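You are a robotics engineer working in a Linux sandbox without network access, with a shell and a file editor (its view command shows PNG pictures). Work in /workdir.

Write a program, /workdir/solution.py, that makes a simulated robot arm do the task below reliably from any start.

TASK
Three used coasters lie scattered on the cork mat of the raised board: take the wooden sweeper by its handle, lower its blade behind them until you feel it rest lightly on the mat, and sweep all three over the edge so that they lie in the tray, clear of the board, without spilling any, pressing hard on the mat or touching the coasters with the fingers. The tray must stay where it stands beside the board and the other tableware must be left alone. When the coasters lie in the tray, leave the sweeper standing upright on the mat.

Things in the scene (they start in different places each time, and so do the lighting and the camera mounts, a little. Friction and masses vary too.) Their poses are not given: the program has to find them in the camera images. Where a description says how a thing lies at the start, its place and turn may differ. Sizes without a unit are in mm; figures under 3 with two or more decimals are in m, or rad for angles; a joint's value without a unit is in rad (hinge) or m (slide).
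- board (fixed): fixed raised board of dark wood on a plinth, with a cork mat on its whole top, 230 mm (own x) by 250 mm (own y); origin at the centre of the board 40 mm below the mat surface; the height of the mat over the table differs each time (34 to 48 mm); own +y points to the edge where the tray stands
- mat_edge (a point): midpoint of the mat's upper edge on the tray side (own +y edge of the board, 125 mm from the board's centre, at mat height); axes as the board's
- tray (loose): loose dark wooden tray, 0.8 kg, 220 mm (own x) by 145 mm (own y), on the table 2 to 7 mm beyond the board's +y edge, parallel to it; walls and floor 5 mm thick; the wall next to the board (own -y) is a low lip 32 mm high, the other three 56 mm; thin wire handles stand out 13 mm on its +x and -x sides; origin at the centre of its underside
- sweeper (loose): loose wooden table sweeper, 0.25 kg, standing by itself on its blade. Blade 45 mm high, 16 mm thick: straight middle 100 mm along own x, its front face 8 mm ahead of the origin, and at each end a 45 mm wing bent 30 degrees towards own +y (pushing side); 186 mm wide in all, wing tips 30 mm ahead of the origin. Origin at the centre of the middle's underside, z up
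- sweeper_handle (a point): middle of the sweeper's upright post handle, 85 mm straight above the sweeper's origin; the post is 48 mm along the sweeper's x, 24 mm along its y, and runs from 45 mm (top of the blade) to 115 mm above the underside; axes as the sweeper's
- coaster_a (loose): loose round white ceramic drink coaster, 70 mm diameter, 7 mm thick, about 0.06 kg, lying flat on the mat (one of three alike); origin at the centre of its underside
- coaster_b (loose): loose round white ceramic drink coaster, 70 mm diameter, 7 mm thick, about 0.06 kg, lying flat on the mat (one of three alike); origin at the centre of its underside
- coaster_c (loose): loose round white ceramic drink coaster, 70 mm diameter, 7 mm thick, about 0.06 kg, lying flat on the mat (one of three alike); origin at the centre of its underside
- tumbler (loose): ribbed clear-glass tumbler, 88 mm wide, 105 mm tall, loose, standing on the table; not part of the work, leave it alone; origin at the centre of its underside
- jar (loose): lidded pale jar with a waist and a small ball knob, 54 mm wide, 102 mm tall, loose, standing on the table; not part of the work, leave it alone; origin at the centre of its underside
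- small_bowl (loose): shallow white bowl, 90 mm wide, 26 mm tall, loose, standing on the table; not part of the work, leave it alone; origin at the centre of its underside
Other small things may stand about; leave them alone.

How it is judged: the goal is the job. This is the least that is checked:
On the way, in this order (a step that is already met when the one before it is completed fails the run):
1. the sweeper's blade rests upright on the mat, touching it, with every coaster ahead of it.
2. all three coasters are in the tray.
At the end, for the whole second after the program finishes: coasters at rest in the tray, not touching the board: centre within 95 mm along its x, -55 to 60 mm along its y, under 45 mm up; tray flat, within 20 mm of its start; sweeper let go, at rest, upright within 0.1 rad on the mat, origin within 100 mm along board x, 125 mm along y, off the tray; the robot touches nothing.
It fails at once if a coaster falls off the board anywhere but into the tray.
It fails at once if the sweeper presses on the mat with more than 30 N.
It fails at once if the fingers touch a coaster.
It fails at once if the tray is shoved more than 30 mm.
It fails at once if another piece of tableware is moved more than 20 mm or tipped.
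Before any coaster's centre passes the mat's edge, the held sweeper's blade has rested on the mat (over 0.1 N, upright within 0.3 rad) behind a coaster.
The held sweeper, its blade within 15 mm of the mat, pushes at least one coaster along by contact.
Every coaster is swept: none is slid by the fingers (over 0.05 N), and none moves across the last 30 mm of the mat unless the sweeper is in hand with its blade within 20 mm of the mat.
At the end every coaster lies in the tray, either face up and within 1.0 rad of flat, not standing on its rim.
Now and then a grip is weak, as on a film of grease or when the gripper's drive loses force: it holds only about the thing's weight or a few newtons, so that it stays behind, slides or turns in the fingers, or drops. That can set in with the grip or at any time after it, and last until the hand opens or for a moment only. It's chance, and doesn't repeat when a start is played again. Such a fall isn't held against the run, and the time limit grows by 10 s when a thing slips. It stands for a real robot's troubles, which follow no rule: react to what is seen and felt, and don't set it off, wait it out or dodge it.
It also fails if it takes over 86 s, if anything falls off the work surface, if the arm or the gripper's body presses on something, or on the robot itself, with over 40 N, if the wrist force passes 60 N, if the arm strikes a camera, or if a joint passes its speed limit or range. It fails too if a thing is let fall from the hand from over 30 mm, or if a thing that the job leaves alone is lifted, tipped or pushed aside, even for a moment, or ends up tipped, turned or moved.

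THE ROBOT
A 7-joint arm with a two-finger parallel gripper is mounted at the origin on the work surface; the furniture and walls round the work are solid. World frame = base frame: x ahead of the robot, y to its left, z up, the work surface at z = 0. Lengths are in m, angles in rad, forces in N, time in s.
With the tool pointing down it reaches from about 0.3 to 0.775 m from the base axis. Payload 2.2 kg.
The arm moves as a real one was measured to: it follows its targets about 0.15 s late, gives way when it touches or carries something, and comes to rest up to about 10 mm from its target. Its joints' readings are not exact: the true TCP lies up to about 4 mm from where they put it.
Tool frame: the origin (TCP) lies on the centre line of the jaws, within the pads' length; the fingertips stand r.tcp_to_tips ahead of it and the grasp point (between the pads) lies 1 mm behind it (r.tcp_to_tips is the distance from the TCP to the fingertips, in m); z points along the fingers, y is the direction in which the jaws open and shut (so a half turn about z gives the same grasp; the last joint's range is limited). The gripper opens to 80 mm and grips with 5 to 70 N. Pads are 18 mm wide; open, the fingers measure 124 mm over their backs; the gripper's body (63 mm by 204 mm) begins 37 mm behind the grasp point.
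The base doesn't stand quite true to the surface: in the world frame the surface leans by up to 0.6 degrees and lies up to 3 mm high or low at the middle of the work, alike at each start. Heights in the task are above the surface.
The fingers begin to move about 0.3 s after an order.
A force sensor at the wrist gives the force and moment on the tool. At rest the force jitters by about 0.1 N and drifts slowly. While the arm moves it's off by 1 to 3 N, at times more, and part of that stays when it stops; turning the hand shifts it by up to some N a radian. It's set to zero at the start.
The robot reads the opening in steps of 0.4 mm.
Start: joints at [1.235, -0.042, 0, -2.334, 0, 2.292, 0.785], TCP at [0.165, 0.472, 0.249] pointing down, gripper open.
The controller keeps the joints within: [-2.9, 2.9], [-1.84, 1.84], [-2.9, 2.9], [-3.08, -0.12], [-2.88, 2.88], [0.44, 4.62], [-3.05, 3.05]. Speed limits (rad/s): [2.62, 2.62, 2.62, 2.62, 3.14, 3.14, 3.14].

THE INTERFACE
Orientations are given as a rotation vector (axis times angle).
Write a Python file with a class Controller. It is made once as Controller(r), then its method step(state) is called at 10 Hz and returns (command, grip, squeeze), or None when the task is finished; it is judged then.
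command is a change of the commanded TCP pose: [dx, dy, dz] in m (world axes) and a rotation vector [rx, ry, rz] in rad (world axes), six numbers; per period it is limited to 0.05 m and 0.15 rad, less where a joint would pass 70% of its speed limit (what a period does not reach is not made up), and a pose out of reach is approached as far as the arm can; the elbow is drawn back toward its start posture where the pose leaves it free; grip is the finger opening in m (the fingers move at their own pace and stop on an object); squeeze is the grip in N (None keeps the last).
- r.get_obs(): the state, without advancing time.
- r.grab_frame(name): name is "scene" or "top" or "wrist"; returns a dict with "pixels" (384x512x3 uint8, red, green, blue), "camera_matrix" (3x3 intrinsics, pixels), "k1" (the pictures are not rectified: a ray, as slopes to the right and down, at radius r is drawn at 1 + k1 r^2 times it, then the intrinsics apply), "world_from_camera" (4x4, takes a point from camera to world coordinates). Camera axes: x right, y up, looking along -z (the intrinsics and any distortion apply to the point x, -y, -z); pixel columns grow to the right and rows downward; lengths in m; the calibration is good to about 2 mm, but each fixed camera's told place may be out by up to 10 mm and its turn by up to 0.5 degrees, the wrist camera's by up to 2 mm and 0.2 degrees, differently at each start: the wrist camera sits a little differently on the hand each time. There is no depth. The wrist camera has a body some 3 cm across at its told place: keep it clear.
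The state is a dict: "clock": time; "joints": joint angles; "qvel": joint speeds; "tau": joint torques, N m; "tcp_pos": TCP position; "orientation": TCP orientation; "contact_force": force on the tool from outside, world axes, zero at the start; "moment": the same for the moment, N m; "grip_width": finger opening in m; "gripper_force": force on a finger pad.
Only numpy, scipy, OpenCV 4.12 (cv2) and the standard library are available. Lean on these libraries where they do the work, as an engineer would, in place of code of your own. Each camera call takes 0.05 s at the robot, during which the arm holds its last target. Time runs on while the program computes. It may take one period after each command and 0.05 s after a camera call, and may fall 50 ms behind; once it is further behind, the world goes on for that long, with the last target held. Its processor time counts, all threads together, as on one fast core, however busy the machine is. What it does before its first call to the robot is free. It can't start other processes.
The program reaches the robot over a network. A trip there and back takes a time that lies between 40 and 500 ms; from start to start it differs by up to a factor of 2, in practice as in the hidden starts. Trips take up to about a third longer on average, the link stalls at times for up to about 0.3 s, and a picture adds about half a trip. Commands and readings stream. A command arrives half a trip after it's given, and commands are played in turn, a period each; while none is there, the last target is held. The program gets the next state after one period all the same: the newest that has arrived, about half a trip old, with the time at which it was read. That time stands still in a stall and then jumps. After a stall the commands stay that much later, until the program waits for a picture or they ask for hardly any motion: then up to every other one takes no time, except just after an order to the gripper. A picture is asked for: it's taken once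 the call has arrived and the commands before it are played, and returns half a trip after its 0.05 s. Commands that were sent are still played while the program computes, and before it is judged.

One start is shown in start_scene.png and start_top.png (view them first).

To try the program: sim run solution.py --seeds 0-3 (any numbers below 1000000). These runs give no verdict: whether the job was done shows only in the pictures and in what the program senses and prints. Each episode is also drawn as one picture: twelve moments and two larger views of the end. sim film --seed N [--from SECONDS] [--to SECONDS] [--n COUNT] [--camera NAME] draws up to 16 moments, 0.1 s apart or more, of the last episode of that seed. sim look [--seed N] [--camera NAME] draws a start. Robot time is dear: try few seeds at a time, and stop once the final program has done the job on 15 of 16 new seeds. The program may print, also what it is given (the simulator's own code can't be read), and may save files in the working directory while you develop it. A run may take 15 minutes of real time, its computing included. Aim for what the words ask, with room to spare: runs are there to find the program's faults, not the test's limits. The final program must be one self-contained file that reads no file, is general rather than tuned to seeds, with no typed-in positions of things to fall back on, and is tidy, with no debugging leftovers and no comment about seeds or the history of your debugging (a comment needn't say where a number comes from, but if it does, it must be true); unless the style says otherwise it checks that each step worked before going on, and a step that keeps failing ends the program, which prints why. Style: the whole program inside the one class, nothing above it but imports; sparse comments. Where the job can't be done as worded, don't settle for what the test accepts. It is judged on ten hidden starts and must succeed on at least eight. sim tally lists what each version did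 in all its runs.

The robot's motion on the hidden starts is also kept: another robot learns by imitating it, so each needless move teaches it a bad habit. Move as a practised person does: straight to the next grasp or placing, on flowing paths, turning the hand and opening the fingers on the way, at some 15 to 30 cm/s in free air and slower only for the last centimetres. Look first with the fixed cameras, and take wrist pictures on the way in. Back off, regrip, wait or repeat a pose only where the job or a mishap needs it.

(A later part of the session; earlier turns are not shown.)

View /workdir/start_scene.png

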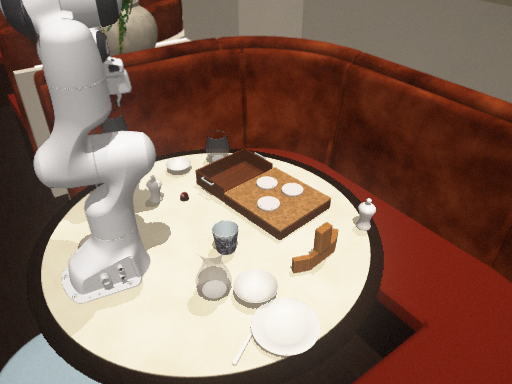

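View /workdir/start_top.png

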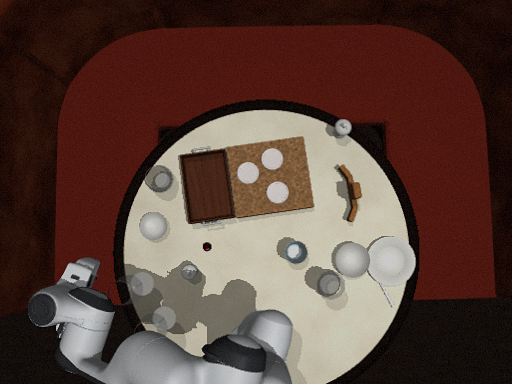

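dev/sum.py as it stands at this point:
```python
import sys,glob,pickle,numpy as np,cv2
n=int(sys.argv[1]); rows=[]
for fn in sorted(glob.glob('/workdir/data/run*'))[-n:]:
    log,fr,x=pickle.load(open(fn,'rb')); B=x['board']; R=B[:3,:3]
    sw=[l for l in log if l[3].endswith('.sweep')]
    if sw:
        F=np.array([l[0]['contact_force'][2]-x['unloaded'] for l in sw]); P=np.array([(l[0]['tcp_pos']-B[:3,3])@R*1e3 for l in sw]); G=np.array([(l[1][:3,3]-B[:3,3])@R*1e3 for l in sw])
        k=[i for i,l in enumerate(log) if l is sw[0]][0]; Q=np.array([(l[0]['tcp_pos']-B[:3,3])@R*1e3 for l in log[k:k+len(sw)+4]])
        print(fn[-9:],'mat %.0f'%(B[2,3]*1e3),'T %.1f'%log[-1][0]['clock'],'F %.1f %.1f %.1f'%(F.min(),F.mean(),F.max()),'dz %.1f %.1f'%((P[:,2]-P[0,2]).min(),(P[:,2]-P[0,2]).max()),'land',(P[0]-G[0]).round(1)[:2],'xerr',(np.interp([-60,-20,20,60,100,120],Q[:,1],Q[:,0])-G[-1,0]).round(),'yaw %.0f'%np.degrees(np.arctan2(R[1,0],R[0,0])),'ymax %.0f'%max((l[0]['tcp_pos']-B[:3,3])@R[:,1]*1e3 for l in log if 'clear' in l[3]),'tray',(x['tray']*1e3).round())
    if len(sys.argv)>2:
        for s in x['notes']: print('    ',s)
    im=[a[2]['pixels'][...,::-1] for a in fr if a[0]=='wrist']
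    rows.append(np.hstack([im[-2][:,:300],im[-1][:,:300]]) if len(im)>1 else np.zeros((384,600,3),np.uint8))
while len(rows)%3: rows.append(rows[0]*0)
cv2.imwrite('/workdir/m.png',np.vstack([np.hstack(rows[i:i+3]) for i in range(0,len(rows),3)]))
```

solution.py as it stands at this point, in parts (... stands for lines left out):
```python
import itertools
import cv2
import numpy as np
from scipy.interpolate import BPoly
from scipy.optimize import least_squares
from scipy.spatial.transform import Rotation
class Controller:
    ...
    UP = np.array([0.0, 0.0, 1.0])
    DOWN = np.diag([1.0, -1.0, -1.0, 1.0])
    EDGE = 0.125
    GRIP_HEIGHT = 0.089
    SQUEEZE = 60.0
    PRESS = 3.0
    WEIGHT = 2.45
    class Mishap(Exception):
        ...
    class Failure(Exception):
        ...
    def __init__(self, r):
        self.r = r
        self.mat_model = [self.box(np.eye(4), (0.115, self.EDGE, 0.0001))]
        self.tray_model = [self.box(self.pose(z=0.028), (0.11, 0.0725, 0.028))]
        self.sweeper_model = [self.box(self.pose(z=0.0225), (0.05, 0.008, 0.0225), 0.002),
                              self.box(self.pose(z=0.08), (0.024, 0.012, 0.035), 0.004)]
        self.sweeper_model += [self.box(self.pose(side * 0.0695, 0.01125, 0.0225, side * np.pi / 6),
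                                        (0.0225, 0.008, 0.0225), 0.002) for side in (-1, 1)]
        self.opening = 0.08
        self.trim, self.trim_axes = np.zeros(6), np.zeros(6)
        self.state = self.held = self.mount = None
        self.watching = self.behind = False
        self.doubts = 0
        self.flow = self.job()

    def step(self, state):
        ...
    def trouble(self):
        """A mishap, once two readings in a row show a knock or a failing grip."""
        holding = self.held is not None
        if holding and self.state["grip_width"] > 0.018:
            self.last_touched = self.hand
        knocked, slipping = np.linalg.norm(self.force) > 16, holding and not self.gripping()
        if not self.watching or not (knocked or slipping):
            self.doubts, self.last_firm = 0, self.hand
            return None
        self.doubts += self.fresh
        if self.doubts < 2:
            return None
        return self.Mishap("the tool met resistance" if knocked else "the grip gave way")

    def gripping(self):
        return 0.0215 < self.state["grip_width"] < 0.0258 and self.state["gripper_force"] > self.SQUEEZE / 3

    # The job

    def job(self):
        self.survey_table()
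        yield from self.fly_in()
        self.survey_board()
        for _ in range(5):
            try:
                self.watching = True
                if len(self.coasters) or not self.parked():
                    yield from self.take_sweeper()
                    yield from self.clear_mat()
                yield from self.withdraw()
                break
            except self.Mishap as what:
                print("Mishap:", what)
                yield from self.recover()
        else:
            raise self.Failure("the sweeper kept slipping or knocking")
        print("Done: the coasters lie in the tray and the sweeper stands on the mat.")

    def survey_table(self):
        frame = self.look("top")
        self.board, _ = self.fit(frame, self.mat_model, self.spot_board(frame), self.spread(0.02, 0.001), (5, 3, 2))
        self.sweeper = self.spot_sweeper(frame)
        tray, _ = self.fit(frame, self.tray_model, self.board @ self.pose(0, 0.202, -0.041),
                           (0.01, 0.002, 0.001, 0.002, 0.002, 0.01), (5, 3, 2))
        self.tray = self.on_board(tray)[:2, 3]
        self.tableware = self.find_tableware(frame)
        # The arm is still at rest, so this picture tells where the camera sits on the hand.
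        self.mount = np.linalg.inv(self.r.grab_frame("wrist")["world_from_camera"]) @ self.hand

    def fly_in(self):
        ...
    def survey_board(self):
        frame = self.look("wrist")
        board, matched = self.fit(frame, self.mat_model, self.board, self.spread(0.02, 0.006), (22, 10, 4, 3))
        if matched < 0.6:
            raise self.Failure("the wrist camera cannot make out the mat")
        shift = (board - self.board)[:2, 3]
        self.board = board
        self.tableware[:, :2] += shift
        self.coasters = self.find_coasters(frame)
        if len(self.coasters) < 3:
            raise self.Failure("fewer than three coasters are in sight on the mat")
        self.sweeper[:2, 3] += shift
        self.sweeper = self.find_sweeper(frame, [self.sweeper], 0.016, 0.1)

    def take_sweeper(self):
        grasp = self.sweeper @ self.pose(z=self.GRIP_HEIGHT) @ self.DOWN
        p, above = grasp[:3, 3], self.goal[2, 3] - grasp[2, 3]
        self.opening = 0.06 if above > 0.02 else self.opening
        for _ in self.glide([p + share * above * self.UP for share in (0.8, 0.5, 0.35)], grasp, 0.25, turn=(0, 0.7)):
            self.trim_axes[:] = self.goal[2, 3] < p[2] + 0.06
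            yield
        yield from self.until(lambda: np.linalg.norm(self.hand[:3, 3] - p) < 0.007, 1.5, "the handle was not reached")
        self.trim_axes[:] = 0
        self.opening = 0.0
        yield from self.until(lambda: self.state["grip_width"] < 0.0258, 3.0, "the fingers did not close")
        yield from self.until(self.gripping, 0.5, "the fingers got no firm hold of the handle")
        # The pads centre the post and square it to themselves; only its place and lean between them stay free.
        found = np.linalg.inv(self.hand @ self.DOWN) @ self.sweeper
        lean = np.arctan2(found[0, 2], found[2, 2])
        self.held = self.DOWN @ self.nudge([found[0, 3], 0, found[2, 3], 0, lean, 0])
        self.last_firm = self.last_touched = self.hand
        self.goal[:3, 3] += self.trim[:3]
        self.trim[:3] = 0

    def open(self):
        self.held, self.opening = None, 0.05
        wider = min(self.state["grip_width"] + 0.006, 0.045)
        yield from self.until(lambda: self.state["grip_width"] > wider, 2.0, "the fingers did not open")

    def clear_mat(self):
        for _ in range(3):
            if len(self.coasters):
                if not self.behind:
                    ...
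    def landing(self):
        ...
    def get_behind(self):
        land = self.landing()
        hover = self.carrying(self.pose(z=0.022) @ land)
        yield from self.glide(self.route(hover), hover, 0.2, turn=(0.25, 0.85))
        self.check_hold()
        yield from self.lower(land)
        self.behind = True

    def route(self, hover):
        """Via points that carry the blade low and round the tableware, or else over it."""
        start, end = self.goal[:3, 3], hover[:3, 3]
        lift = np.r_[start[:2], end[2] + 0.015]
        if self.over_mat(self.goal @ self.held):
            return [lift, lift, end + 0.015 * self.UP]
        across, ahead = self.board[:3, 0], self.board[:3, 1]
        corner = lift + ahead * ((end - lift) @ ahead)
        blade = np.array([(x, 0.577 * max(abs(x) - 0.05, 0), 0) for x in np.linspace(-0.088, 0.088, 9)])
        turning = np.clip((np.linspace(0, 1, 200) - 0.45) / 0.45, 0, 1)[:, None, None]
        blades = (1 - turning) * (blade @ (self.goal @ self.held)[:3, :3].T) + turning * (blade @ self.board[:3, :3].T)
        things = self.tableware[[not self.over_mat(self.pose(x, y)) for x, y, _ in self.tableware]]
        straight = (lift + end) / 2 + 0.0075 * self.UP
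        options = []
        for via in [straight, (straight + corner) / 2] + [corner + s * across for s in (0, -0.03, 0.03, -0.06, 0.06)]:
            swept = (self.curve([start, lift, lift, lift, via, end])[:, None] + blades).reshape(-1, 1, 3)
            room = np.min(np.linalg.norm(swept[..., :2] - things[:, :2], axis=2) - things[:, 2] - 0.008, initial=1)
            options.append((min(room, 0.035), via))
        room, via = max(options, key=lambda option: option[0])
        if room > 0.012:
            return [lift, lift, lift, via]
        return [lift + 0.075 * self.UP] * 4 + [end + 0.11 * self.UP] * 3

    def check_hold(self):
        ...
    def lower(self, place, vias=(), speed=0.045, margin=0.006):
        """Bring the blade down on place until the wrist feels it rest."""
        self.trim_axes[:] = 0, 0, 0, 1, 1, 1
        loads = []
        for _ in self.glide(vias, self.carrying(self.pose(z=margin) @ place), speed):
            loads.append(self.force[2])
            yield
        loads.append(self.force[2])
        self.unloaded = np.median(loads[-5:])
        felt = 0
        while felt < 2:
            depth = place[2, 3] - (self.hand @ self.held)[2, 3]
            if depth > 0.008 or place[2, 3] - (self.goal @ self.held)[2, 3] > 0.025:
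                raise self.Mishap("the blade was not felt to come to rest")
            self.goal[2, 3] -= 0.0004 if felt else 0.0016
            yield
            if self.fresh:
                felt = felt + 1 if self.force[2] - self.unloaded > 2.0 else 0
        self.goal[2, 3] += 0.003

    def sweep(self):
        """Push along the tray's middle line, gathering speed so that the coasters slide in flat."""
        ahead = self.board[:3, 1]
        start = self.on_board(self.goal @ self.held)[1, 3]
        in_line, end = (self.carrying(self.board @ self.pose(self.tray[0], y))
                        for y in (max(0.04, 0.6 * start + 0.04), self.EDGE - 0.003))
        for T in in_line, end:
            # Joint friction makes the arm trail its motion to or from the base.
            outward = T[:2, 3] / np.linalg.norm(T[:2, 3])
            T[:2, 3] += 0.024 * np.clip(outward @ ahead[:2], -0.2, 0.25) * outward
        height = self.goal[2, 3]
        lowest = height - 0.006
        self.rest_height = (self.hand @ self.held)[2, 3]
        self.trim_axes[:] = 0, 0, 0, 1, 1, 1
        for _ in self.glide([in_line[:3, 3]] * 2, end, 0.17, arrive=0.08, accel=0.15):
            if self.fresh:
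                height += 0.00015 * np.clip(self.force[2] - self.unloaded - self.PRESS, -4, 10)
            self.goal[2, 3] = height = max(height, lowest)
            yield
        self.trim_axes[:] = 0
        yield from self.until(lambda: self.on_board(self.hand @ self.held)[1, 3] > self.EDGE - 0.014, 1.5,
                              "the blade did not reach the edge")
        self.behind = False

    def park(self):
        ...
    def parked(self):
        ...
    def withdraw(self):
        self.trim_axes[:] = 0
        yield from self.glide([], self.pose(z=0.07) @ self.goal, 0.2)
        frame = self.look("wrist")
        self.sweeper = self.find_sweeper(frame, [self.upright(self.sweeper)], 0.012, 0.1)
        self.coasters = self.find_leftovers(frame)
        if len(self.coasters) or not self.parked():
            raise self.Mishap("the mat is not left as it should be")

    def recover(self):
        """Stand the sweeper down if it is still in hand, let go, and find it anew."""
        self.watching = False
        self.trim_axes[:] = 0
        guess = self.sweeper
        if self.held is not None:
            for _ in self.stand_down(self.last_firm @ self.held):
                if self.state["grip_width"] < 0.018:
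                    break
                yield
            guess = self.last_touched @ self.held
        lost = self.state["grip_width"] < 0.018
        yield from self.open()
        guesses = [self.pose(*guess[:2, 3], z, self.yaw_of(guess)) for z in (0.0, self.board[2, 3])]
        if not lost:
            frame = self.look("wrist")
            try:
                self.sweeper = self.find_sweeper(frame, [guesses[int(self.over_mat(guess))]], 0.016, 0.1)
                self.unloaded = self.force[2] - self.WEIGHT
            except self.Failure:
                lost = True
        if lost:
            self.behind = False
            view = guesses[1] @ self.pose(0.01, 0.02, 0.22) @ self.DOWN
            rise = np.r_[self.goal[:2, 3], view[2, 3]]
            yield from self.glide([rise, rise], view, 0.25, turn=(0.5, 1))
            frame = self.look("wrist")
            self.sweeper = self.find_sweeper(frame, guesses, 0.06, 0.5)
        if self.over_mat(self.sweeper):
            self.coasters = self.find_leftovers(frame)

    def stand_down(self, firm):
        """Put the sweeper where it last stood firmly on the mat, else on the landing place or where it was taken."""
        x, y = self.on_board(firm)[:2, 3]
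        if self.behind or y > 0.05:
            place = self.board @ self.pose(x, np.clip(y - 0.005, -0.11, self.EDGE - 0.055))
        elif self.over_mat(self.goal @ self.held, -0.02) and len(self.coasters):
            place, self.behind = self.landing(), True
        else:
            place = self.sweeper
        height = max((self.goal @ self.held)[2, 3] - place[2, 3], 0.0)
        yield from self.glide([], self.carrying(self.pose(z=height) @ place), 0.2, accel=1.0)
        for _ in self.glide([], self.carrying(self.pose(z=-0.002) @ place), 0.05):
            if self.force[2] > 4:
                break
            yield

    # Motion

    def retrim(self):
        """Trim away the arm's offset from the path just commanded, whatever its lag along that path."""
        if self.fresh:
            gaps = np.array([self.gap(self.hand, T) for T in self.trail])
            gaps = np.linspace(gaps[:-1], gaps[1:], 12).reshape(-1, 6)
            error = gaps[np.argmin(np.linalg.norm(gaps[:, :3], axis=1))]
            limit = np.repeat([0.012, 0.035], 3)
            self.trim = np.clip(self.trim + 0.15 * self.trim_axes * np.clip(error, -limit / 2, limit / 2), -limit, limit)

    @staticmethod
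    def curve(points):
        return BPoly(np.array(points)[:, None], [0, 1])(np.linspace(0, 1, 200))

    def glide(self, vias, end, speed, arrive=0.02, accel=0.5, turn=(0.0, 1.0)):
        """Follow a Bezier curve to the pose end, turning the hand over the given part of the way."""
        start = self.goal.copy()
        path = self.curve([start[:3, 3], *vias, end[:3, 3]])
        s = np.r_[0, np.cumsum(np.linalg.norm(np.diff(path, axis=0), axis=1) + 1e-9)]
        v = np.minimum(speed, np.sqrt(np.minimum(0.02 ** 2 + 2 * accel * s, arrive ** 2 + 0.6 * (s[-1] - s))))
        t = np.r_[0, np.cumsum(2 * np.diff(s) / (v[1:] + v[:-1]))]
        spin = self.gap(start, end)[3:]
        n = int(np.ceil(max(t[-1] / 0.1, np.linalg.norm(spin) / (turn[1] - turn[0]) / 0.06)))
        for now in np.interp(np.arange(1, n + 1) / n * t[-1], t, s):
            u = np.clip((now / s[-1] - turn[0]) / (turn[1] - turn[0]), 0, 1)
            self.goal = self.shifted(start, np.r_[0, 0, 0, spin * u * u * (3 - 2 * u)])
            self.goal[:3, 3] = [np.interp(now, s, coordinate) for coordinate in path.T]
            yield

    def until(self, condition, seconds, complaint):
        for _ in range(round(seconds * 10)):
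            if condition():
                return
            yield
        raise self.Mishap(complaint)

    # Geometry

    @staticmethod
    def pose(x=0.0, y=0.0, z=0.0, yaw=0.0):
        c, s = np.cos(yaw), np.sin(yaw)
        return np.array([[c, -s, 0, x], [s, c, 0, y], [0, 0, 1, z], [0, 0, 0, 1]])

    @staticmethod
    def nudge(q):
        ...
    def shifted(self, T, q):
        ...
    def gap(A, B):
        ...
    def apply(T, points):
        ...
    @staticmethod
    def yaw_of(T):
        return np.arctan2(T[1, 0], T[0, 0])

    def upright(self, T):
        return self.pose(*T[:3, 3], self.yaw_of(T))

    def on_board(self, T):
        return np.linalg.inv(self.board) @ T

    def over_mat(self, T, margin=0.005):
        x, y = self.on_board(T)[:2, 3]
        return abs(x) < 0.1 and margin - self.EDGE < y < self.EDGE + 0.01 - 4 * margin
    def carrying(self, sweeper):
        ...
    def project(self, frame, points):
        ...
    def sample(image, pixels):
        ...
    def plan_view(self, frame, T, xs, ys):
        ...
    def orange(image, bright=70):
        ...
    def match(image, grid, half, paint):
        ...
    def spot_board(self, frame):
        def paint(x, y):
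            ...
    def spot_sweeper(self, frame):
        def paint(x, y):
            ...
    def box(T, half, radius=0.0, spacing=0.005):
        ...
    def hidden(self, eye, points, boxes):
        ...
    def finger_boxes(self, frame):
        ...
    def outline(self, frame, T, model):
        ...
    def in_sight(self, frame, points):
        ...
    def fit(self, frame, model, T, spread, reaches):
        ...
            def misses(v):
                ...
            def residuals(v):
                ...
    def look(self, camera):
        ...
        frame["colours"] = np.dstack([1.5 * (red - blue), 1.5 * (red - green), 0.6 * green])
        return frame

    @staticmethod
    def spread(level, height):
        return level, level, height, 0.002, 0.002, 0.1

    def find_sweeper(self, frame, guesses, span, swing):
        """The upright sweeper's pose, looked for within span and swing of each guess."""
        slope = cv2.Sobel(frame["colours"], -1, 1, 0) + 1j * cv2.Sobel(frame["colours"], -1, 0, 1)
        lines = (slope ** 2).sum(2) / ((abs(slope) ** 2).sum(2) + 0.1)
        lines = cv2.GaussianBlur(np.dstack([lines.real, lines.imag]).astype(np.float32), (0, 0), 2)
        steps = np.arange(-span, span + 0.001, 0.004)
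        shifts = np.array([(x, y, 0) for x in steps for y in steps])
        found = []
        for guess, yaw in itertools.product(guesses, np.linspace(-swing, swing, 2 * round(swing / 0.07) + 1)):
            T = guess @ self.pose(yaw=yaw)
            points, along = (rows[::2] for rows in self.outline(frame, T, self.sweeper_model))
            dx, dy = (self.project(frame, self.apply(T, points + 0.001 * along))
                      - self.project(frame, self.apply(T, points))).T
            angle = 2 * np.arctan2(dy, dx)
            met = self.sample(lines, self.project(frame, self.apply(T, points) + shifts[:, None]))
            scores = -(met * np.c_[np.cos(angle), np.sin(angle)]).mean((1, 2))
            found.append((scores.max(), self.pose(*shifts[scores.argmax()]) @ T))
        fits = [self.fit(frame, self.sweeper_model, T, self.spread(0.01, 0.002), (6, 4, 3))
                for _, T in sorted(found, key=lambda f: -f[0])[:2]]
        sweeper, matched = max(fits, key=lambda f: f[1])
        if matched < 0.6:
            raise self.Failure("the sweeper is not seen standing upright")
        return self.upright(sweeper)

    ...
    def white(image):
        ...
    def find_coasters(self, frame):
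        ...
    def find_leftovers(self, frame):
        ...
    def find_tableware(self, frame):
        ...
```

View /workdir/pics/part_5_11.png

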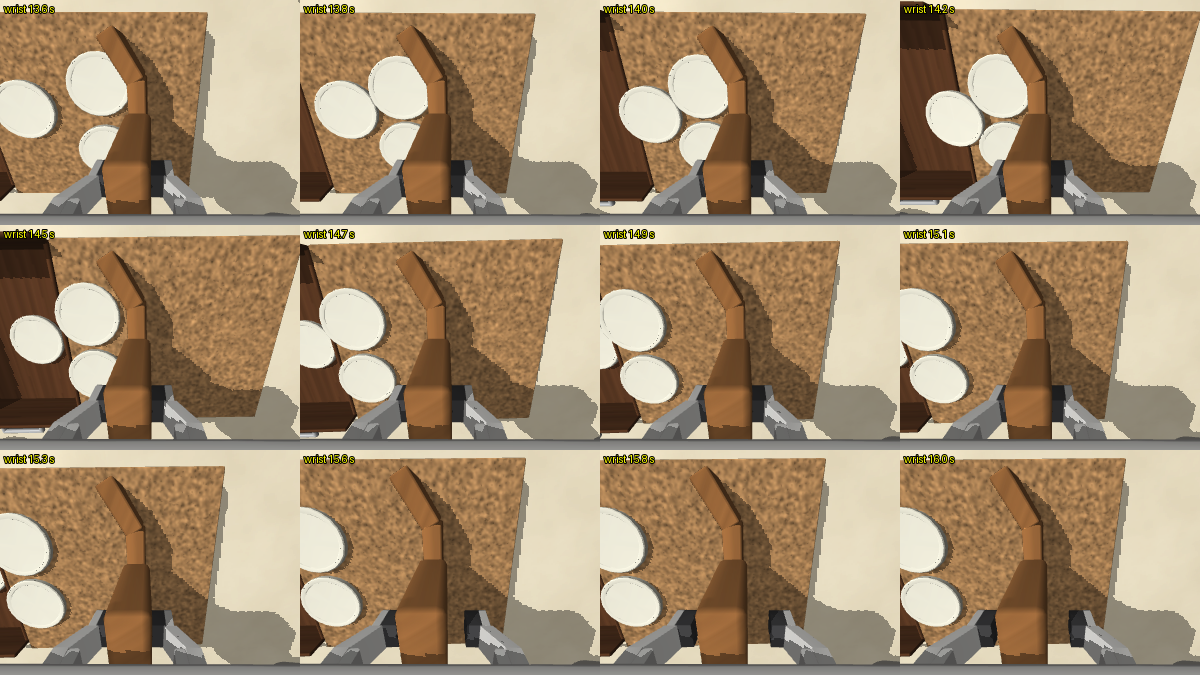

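```bash
cd /workdir; python3 - <<'E'
s=open('solution.py').read()
def rep(a,b):
    global s
    assert s.count(a)==1,a
    s=s.replace(a,b)
def block(a,b,new):
    global s
    i=s.index(a); j=s.index(b,i); s=s[:i]+new+s[j:]
rep("self.watching = self.behind = False","self.watching = self.behind = self.finishing = False")
block('        if not self.watching or not (knocked','        self.doubts += self.fresh','''        if self.finishing and self.between_pads():
            # Resting on the mat, the sweeper follows the pads even in a weak grip.
            slipping = False
        if not self.watching or not (knocked or slipping):
            self.doubts = 0
            return None
''')
block('    def gripping','    # The job','''    def between_pads(self):
        return 0.0215 < self.state["grip_width"] < 0.0258

    def gripping(self):
        return self.between_pads() and self.state["gripper_force"] > self.SQUEEZE / 3

''')
rep("self.last_firm = self.last_touched = self.hand","self.last_touched = self.hand")
rep('self.held, self.opening = None, 0.05','self.held, self.opening, self.finishing = None, 0.05, False')
rep('''        land = self.landing()
        hover''','''        self.finishing = False
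        land = self.landing()
        hover''')
rep('''        height = self.goal[2, 3]
        lowest''','''        height = min(self.goal[2, 3], self.hand[2, 3] - 0.002 - self.trim[2])
        lowest''')
rep('''max(height, lowest)
''','''max(height, lowest)
            self.finishing = self.on_board(self.goal @ self.held)[1, 3] > 0.04
''')
rep("self.stand_down(self.last_firm @ self.held)","self.stand_down()")
rep("lift = np.r_[start[:2], end[2] + 0.015]","lift = np.r_[self.hand[:2, 3], end[2] + 0.015]")
rep("for _ in range(5):\n            try","for _ in range(6):\n            try")
block('    def stand_down','    # Motion','''    def stand_down(self):
        """Stand the sweeper on the mat if it has got that far, or else back where it was taken."""
        x, y = self.on_board(self.last_touched @ self.held if self.knocked else self.goal @ self.held)[:2, 3]
        if self.behind or self.finishing:
            place = self.board @ self.pose(x, np.clip(y, -0.11, self.EDGE - 0.055))
        elif self.over_mat(self.goal @ self.held, -0.02) and len(self.coasters):
            place, self.behind = self.landing(), True
        else:
            place = self.sweeper
        # It may have slid down by as much as the fingers overlap the post.
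        height = max((self.goal @ self.held)[2, 3] - place[2, 3], 0.0)
        above = self.carrying(self.pose(z=height) @ place)[:3, 3]
        yield from self.glide([above] * 2, self.carrying(self.pose(z=min(height, 0.033)) @ place), 0.2, accel=1.0)
        for _ in self.glide([], self.carrying(self.pose(z=-0.002) @ place), 0.035):
            if self.force[2] > 2.5:
                self.goal[2, 3] = max(self.goal[2, 3], self.hand[2, 3] - 0.002)
                break
            yield

''')
rep('''        knocked, slipping = np.linalg.norm(self.force) > 16, holding and not self.gripping()''','''        self.knocked = np.linalg.norm(self.force) > 16
        slipping = holding and not self.gripping()''')
rep("not (knocked or slipping)","not (self.knocked or slipping)")
rep('''"the tool met resistance" if knocked''','''"the tool met resistance" if self.knocked''')
open('solution.py','w').write(s)
t=open('dev/sum.py').read()
t=t.replace("-G[-1,0]).round()","-x['tray'][0]*1e3).round()").replace("    if len(sys.argv)>2:","    print('      minfit',min(s.split()[1] for s in x['notes'] if s.startswith('mat')),[s.split()[1] for s in x['notes'] if s.startswith('sw')],[s for s in x['notes'] if s.startswith('route')])\n    if len(sys.argv)>2:")
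open('dev/sum.py','w').write(t)
E
. dev/inj.sh; inj 15-18 "[('.sweep',17,'weak'),('get_behind.glide',13,'drop'),('get_behind.glide',7,'drop'),('get_behind.glide',12,'weak')]"; python3 dev/sum.py 4
```

View /workdir/m.png

```text
seed 15: ran (12.68 s, 0.59 s of it while the program computed)
  peaks (forces smoothed over 0.04 s; joint_speed as a share of its limit): {'wrist_N': 3.74, 'joint_speed': 0.29}
  printed:
    CASE ('get_behind.glide', 7, 'drop')
    inject at 7.725
    Mishap: the grip gave way
    Stopped: the sweeper is not seen standing upright
    /workdir/data/run17992182468_2497.pkl
seed 16: ran (18.27 s, 0.44 s of it while the program computed)
  peaks (forces smoothed over 0.04 s; joint_speed as a share of its limit): {'wrist_N': 6.19, 'joint_speed': 0.2}
  printed:
    CASE ('get_behind.glide', 12, 'weak')
    inject at 8.175
    Mishap: the grip gave way
    left [[-29.0, 5.0], [-29.0, 5.0], [11.0, 71.0], [11.0, 71.0], [39.0, -15.0], [42.0, -15.0]]
    left []
    left []
    Done: the coasters lie in the tray and the sweeper stands on the mat.
    /workdir/data/run17992182468_2498.pkl
seed 17: ran (16.97 s, 0.42 s of it while the program computed)
  peaks (forces smoothed over 0.04 s; joint_speed as a share of its limit): {'wrist_N': 5.06, 'joint_speed': 0.24}
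  printed:
    CASE ('.sweep', 17, 'weak')
    inject at 12.0
    left []
    left []
    Done: the coasters lie in the tray and the sweeper stands on the mat.
    /workdir/data/run17992182468_2499.pkl
seed 18: ran (13.37 s, 0.5 s of it while the program computed)
  peaks (forces smoothed over 0.04 s; joint_speed as a share of its limit): {'wrist_N': 3.4, 'joint_speed': 0.31}
  printed:
    CASE ('get_behind.glide', 13, 'drop')
    inject at 8.6667
    Mishap: the grip gave way
    Stopped: the sweeper is not seen standing upright
    /workdir/data/run17992182469_2501.pkl
4 run
      minfit 1.00 ['0.93', '0.91', '0.41', '0.34'] ['route [[451.0, -302.0, 169.0], [468.0, -205.0, 169.0], [484.0, -108.0, 154.0]]']
_2498.pkl mat 44 T 16.6 F -0.8 5.1 9.7 dz -0.1 0.5 land [ 0.  -0.5] xerr [-2.  2.  3.  1. -1. -0.] yaw 1 ymax 126 tray [ -0. 206.]
      minfit 0.84 ['0.92', '0.94', '0.87', '0.32', '0.90', '0.86'] ['route [[454.0, -270.0, 171.0], [487.0, -180.0, 171.0], [520.0, -91.0, 156.0]]']
_2499.pkl mat 37 T 15.3 F 1.7 4.0 6.2 dz -2.2 0.0 land [-6.3  0.3] xerr [4. 4. 3. 2. 2. 2.] yaw 1 ymax 126 tray [  4. 201.]
      minfit 0.92 ['0.93', '0.94', '0.87', '0.90', '0.85'] ['route [[492.0, -325.0, 165.0], [459.0, -185.0, 165.0], [547.0, -183.0, 150.0]]']
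      minfit 0.99 ['0.89', '0.88', '0.40', '0.36'] ['route [[428.0, -425.0, 168.0], [454.0, -273.0, 168.0], [481.0, -121.0, 153.0]]']
```

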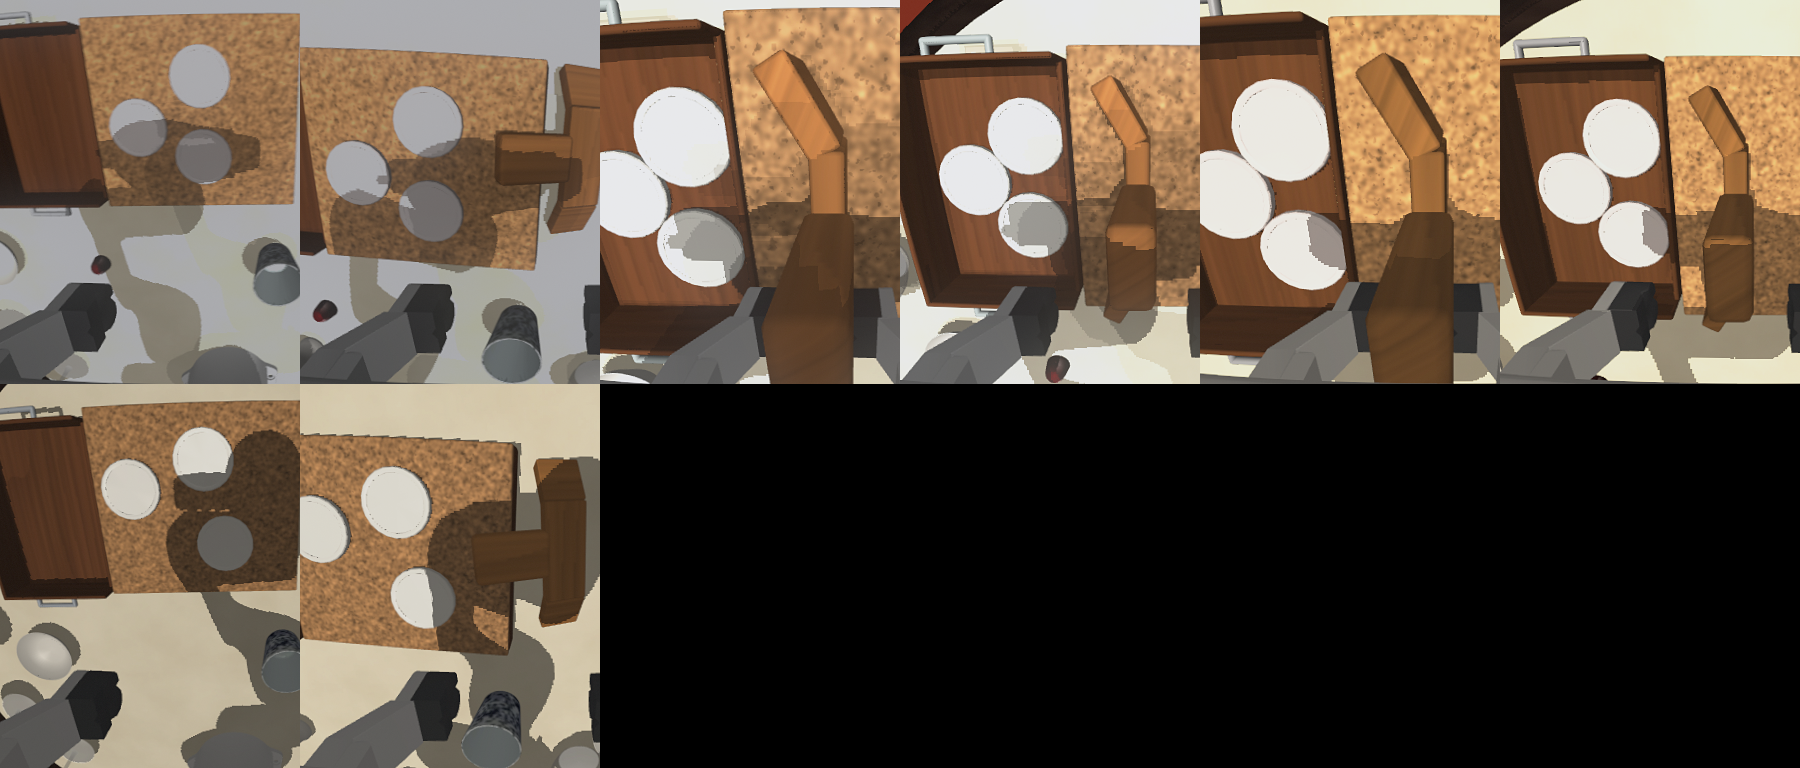

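```bash
cd /workdir; python3 - <<'E'
s=open('solution.py').read()
def rep(a,b):
    global s
    assert s.count(a)==1,a
    s=s.replace(a,b)
def block(a,b,new):
    global s
    i=s.index(a); j=s.index(b,i); s=s[:i]+new+s[j:]
rep('''    def find_sweeper(self, frame, guesses, span, swing):
        """The upright sweeper's pose, looked for within span and swing of each guess."""
''','''    def find_sweeper(self, frame, guesses, span=0.016, swing=0.1, tilt=0.002):
        """The sweeper's pose, looked for within span, swing and tilt of each guess, or None."""
''')
rep("T = guess @ self.pose(yaw=yaw)","T = self.shifted(guess, [0, 0, 0, 0, 0, yaw])")
block("        fits = [self.fit(frame, self.sweeper_model",'    @staticmethod\n    def white','''        spread = (0.01, 0.01, 0.002 + 0.1 * tilt, tilt, tilt, 0.1)
        fits = [self.fit(frame, self.sweeper_model, T, spread, (8, 6, 4, 3))
                for _, T in sorted(found, key=lambda f: -f[0])[:2 + len(guesses) // 2]]
        sweeper, matched = max(fits, key=lambda f: f[1])
        return sweeper if matched > 0.62 else None

    def find_fallen(self, frame, near):
        """The sweeper lying on the table on its back or face, or leaning forward on the board."""
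        corners = np.vstack([rows[:, 0] for *_, rows in self.sweeper_model])
        guesses = []
        for lean in np.radians([-88, 35, 48, 60, 72, 85, 98]):
            T = self.pose(*near[:2, 3], 0, self.yaw_of(near)) @ self.nudge([0, 0, 0, -lean, 0, 0])
            guesses.append(self.pose(z=-self.apply(T, corners)[:, 2].min()) @ T)
        return self.find_sweeper(frame, guesses, 0.08, 0.4, 0.1)

''')
rep('''        self.sweeper = self.find_sweeper(frame, [self.sweeper], 0.016, 0.1)
''','''        self.sweeper = self.find_sweeper(frame, [self.sweeper])
        if self.sweeper is None:
            raise self.Failure("the wrist camera cannot make out the sweeper")
''')
rep("grasp = self.sweeper @ self.pose(z=self.GRIP_HEIGHT) @ self.DOWN","self.sweeper = self.upright(self.sweeper)\n        grasp = self.sweeper @ self.pose(z=self.GRIP_HEIGHT) @ self.DOWN")
rep('''        self.trim_axes[:] = 0
        self.opening = 0.0
        yield from self.until(lambda: self.state["grip_width"] < 0.0258, 3.0, "the fingers did not close")
        yield from self.until(self.gripping, 0.5, "the fingers got no firm hold of the handle")
''','''        yield from self.close(0.024)
''')
rep('''    def open(self):
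        self.held, self.opening, self.finishing = None, 0.05, False
        wider = min(self.state["grip_width"] + 0.006, 0.045)
''','''    def close(self, width):
        self.trim_axes[:] = 0
        self.opening, self.width = 0.0, width
        yield from self.until(lambda: self.state["grip_width"] < width + 0.002, 3.0, "the fingers did not close")
        yield from self.until(self.gripping, 0.5, "the fingers got no firm hold of the handle")

    def open(self):
        self.held, self.finishing = None, False
        self.opening = min(max(self.state["grip_width"], 0.024) + 0.026, 0.08)
        wider = min(self.state["grip_width"] + 0.006, self.opening - 0.005)
''')
rep('return 0.0215 < self.state["grip_width"] < 0.0258','return abs(self.state["grip_width"] - self.width) < 0.002')
rep("self.opening = 0.08\n","self.opening, self.width = 0.08, 0.024\n")
rep('''        self.sweeper = self.find_sweeper(frame, [self.upright(self.sweeper)], 0.012, 0.1)
        self.coasters = self.find_leftovers(frame)
        if len(self.coasters) or not self.parked():
''','''        standing = self.find_sweeper(frame, [self.upright(self.sweeper)])
        self.coasters = self.find_leftovers(frame)
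        if standing is None or len(self.coasters) or not self.parked():
''')
block('        lost = self.state["grip_width"] < 0.018','    def stand_down','''        lost = self.state["grip_width"] < 0.018
        yield from self.open()
        found = None
        if not lost:
            frame = self.look("wrist")
            found = self.find_sweeper(frame, [self.standing(guess, self.over_mat(guess))])
            self.unloaded = self.force[2] - self.WEIGHT
        for _ in range(3):
            if found is not None:
                break
            self.behind = False
            view = self.standing(guess, True) @ self.pose(0.01, 0.02, 0.22) @ self.DOWN
            rise = np.r_[self.goal[:2, 3], view[2, 3]]
            yield from self.glide([rise, rise], view, 0.25, turn=(0.35, 1))
            frame = self.look("wrist")
            found = self.find_sweeper(frame, [self.standing(guess, on_mat) for on_mat in (False, True)], 0.06, 0.5)
            if found is None:
                guess = yield from self.stand_up(self.find_fallen(frame, guess))
        if found is None:
            raise self.Failure("the sweeper will not stand")
        self.sweeper = found
        if self.over_mat(found):
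            self.coasters = self.find_leftovers(frame)

    def stand_up(self, fallen):
        """Take the fallen sweeper across its post, swing it upright and set it on the mat; returns where it is."""
        if fallen is None:
            raise self.Failure("the sweeper has fallen and cannot be made out")
        lean = np.arctan2(-fallen[2, 1], fallen[2, 2])
        side = np.sign(lean)
        # The hand leans one way at the pick and the other at the set-down, camera uppermost at the pick.
        slant = lean - side * min(abs(lean) / 2, 0.65)
        grasp = fallen @ self.nudge([0, 0, 0.096, slant, 0, 0]) @ self.pose(yaw=-side * np.pi / 2) @ self.DOWN
        floor = self.board[2, 3] * self.over_mat(grasp, -0.012)
        grasp[2, 3] = max(grasp[2, 3], floor + 0.017)
        p, back = grasp[:3, 3], -grasp[:3, 2]
        if not self.has_room(grasp):
            raise self.Failure("the sweeper has fallen where the hand has no room")
        self.opening = 0.08
        for _ in self.glide([p + 0.1 * back + 0.12 * self.UP, p + 0.12 * back, p + 0.06 * back], grasp, 0.15, turn=(0, 0.6)):
            self.trim_axes[:] = np.linalg.norm(self.goal[:3, 3] - p) < 0.05
            yield
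        try:
            yield from self.until(lambda: np.linalg.norm(self.hand[:3, 3] - p) < 0.005, 2.0, "the post was not reached")
            yield from self.close(0.048)
            self.held = np.linalg.inv(self.hand) @ fallen
            self.held[1, 3] = 0
            place = self.landing() if len(self.coasters) else self.board
            hover = self.carrying(self.pose(z=0.03) @ place)
            high = [np.r_[p[:2], 0.24]] * 2 + [np.r_[hover[:2, 3], 0.24]] * 2
            yield from self.glide(high, hover, 0.12, turn=(0.1, 0.7))
            yield from self.lower(place, margin=0.012)
        except self.Mishap as what:
            print("Mishap:", what)
        left = fallen if self.held is None else self.last_touched @ self.held
        self.trim_axes[:] = 0
        yield from self.open()
        return left

    def has_room(self, hand):
        """Whether the fingers keep off the coasters and the gripper's body off the tableware."""
        tips = self.apply(self.on_board(hand), [(0, y, 0) for y in (-0.05, -0.03, 0.03, 0.05)])[:, None]
        body = self.apply(hand, [(0, y, z) for y in np.linspace(-0.075, 0.075, 7) for z in (-0.06, -0.1)])[:, None]
        things = self.loose_things()
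        apart = np.linalg.norm(body[..., :2] - things[:, :2], axis=2) - things[:, 2]
        return (np.all(np.linalg.norm(tips[..., :2] - self.coasters, axis=2) > 0.047) or tips[..., 2].min() > 0.024) \\
            and np.all((apart > 0.034) | (body[..., 2] > 0.135))

''')
rep('''        things = self.tableware[[not self.over_mat(self.pose(x, y)) for x, y, _ in self.tableware]]
''','''        things = self.tableware
''')
rep("things = self.loose_things()","things = self.tableware")
rep("        self.tableware = self.find_tableware(frame)\n","        things = self.find_tableware(frame)\n        self.tableware = things[[not self.over_mat(self.pose(x, y)) for x, y, _ in things]]\n")
rep('''    def on_board(self, T):''','''    def standing(self, T, on_mat):
        return self.pose(*T[:2, 3], self.board[2, 3] * on_mat, self.yaw_of(T))

    def on_board(self, T):''')
open('solution.py','w').write(s)
E
cat > dev/t8.py <<'E'
import sys,glob,pickle,time; sys.path.insert(0,'.')
from solution import *
np.set_printoptions(precision=1,suppress=True,linewidth=200)
class R:
    def grab_frame(s,n): return s.f
r=R(); c=Controller(r); out=[]
fit=c.fit
def f2(*a):
    T,q=fit(*a); print('   q %.2f'%q,T[:3,3]*1e3); return T,q
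c.fit=f2
for fn in sys.argv[1:]:
    log,fr,x=pickle.load(open(fn,'rb')); c.board=x['board']; c.tray=x['tray']; c.mount=x['mount']; c.state=log[0][0]
    r.f=fr[-1][2]; f=c.look('wrist'); f.update(r.f)
    g=f['hand']@c.DOWN@c.pose(-.01,-.02)
    t=time.process_time(); T=c.find_fallen(f,g); print(time.process_time()-t)
    print(c.on_board(T)[:3,3]*1e3,np.degrees(Rotation.from_matrix(c.on_board(T)[:3,:3]).as_euler('xyz')),c.on_board(g)[:3,3]*1e3)
    im=cv2.resize(f['pixels'][...,::-1],None,fx=1.5,fy=1.5)
    P=c.apply(T,c.outline(f,T,c.sweeper_model)[0])
    for u in c.project(f,P[c.in_sight(f,P)]): cv2.circle(im,tuple(np.round((u+.5)*1.5-.5).astype(int)),1,(255,255,0),-1)
    out.append(im)
cv2.imwrite('m.png',np.hstack(out))
E
OMP_NUM_THREADS=1 python3 dev/t8.py data/run17992182468_2497.pkl data/run17992182469_2501.pkl
```

View /workdir/m.png

```text
   q 0.92 [ 490.6 -218.5   26.4]
   q 0.92 [ 490.1 -218.6   25.8]
   q 0.92 [ 490.6 -218.5   26.5]
   q 0.92 [ 490.3 -218.5   26.2]
   q 0.91 [ 490.1 -218.6   25.8]
1.1554775199999998
[  21.3 -188.7  -14.9] [-61.9   1.3  -0.4] [  -5.3 -149.   219.9]
   q 0.87 [ 485.1 -223.3   27.5]
   q 0.87 [ 485.1 -223.3   27.1]
   q 0.87 [ 485.1 -223.3   27.6]
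   q 0.86 [ 485.  -223.3   27.2]
   q 0.87 [ 485.  -223.3   27. ]
1.14430475
[  14.6 -201.7  -13.7] [-69.9  -0.    4.9] [  -0.4 -181.4  215.2]
```

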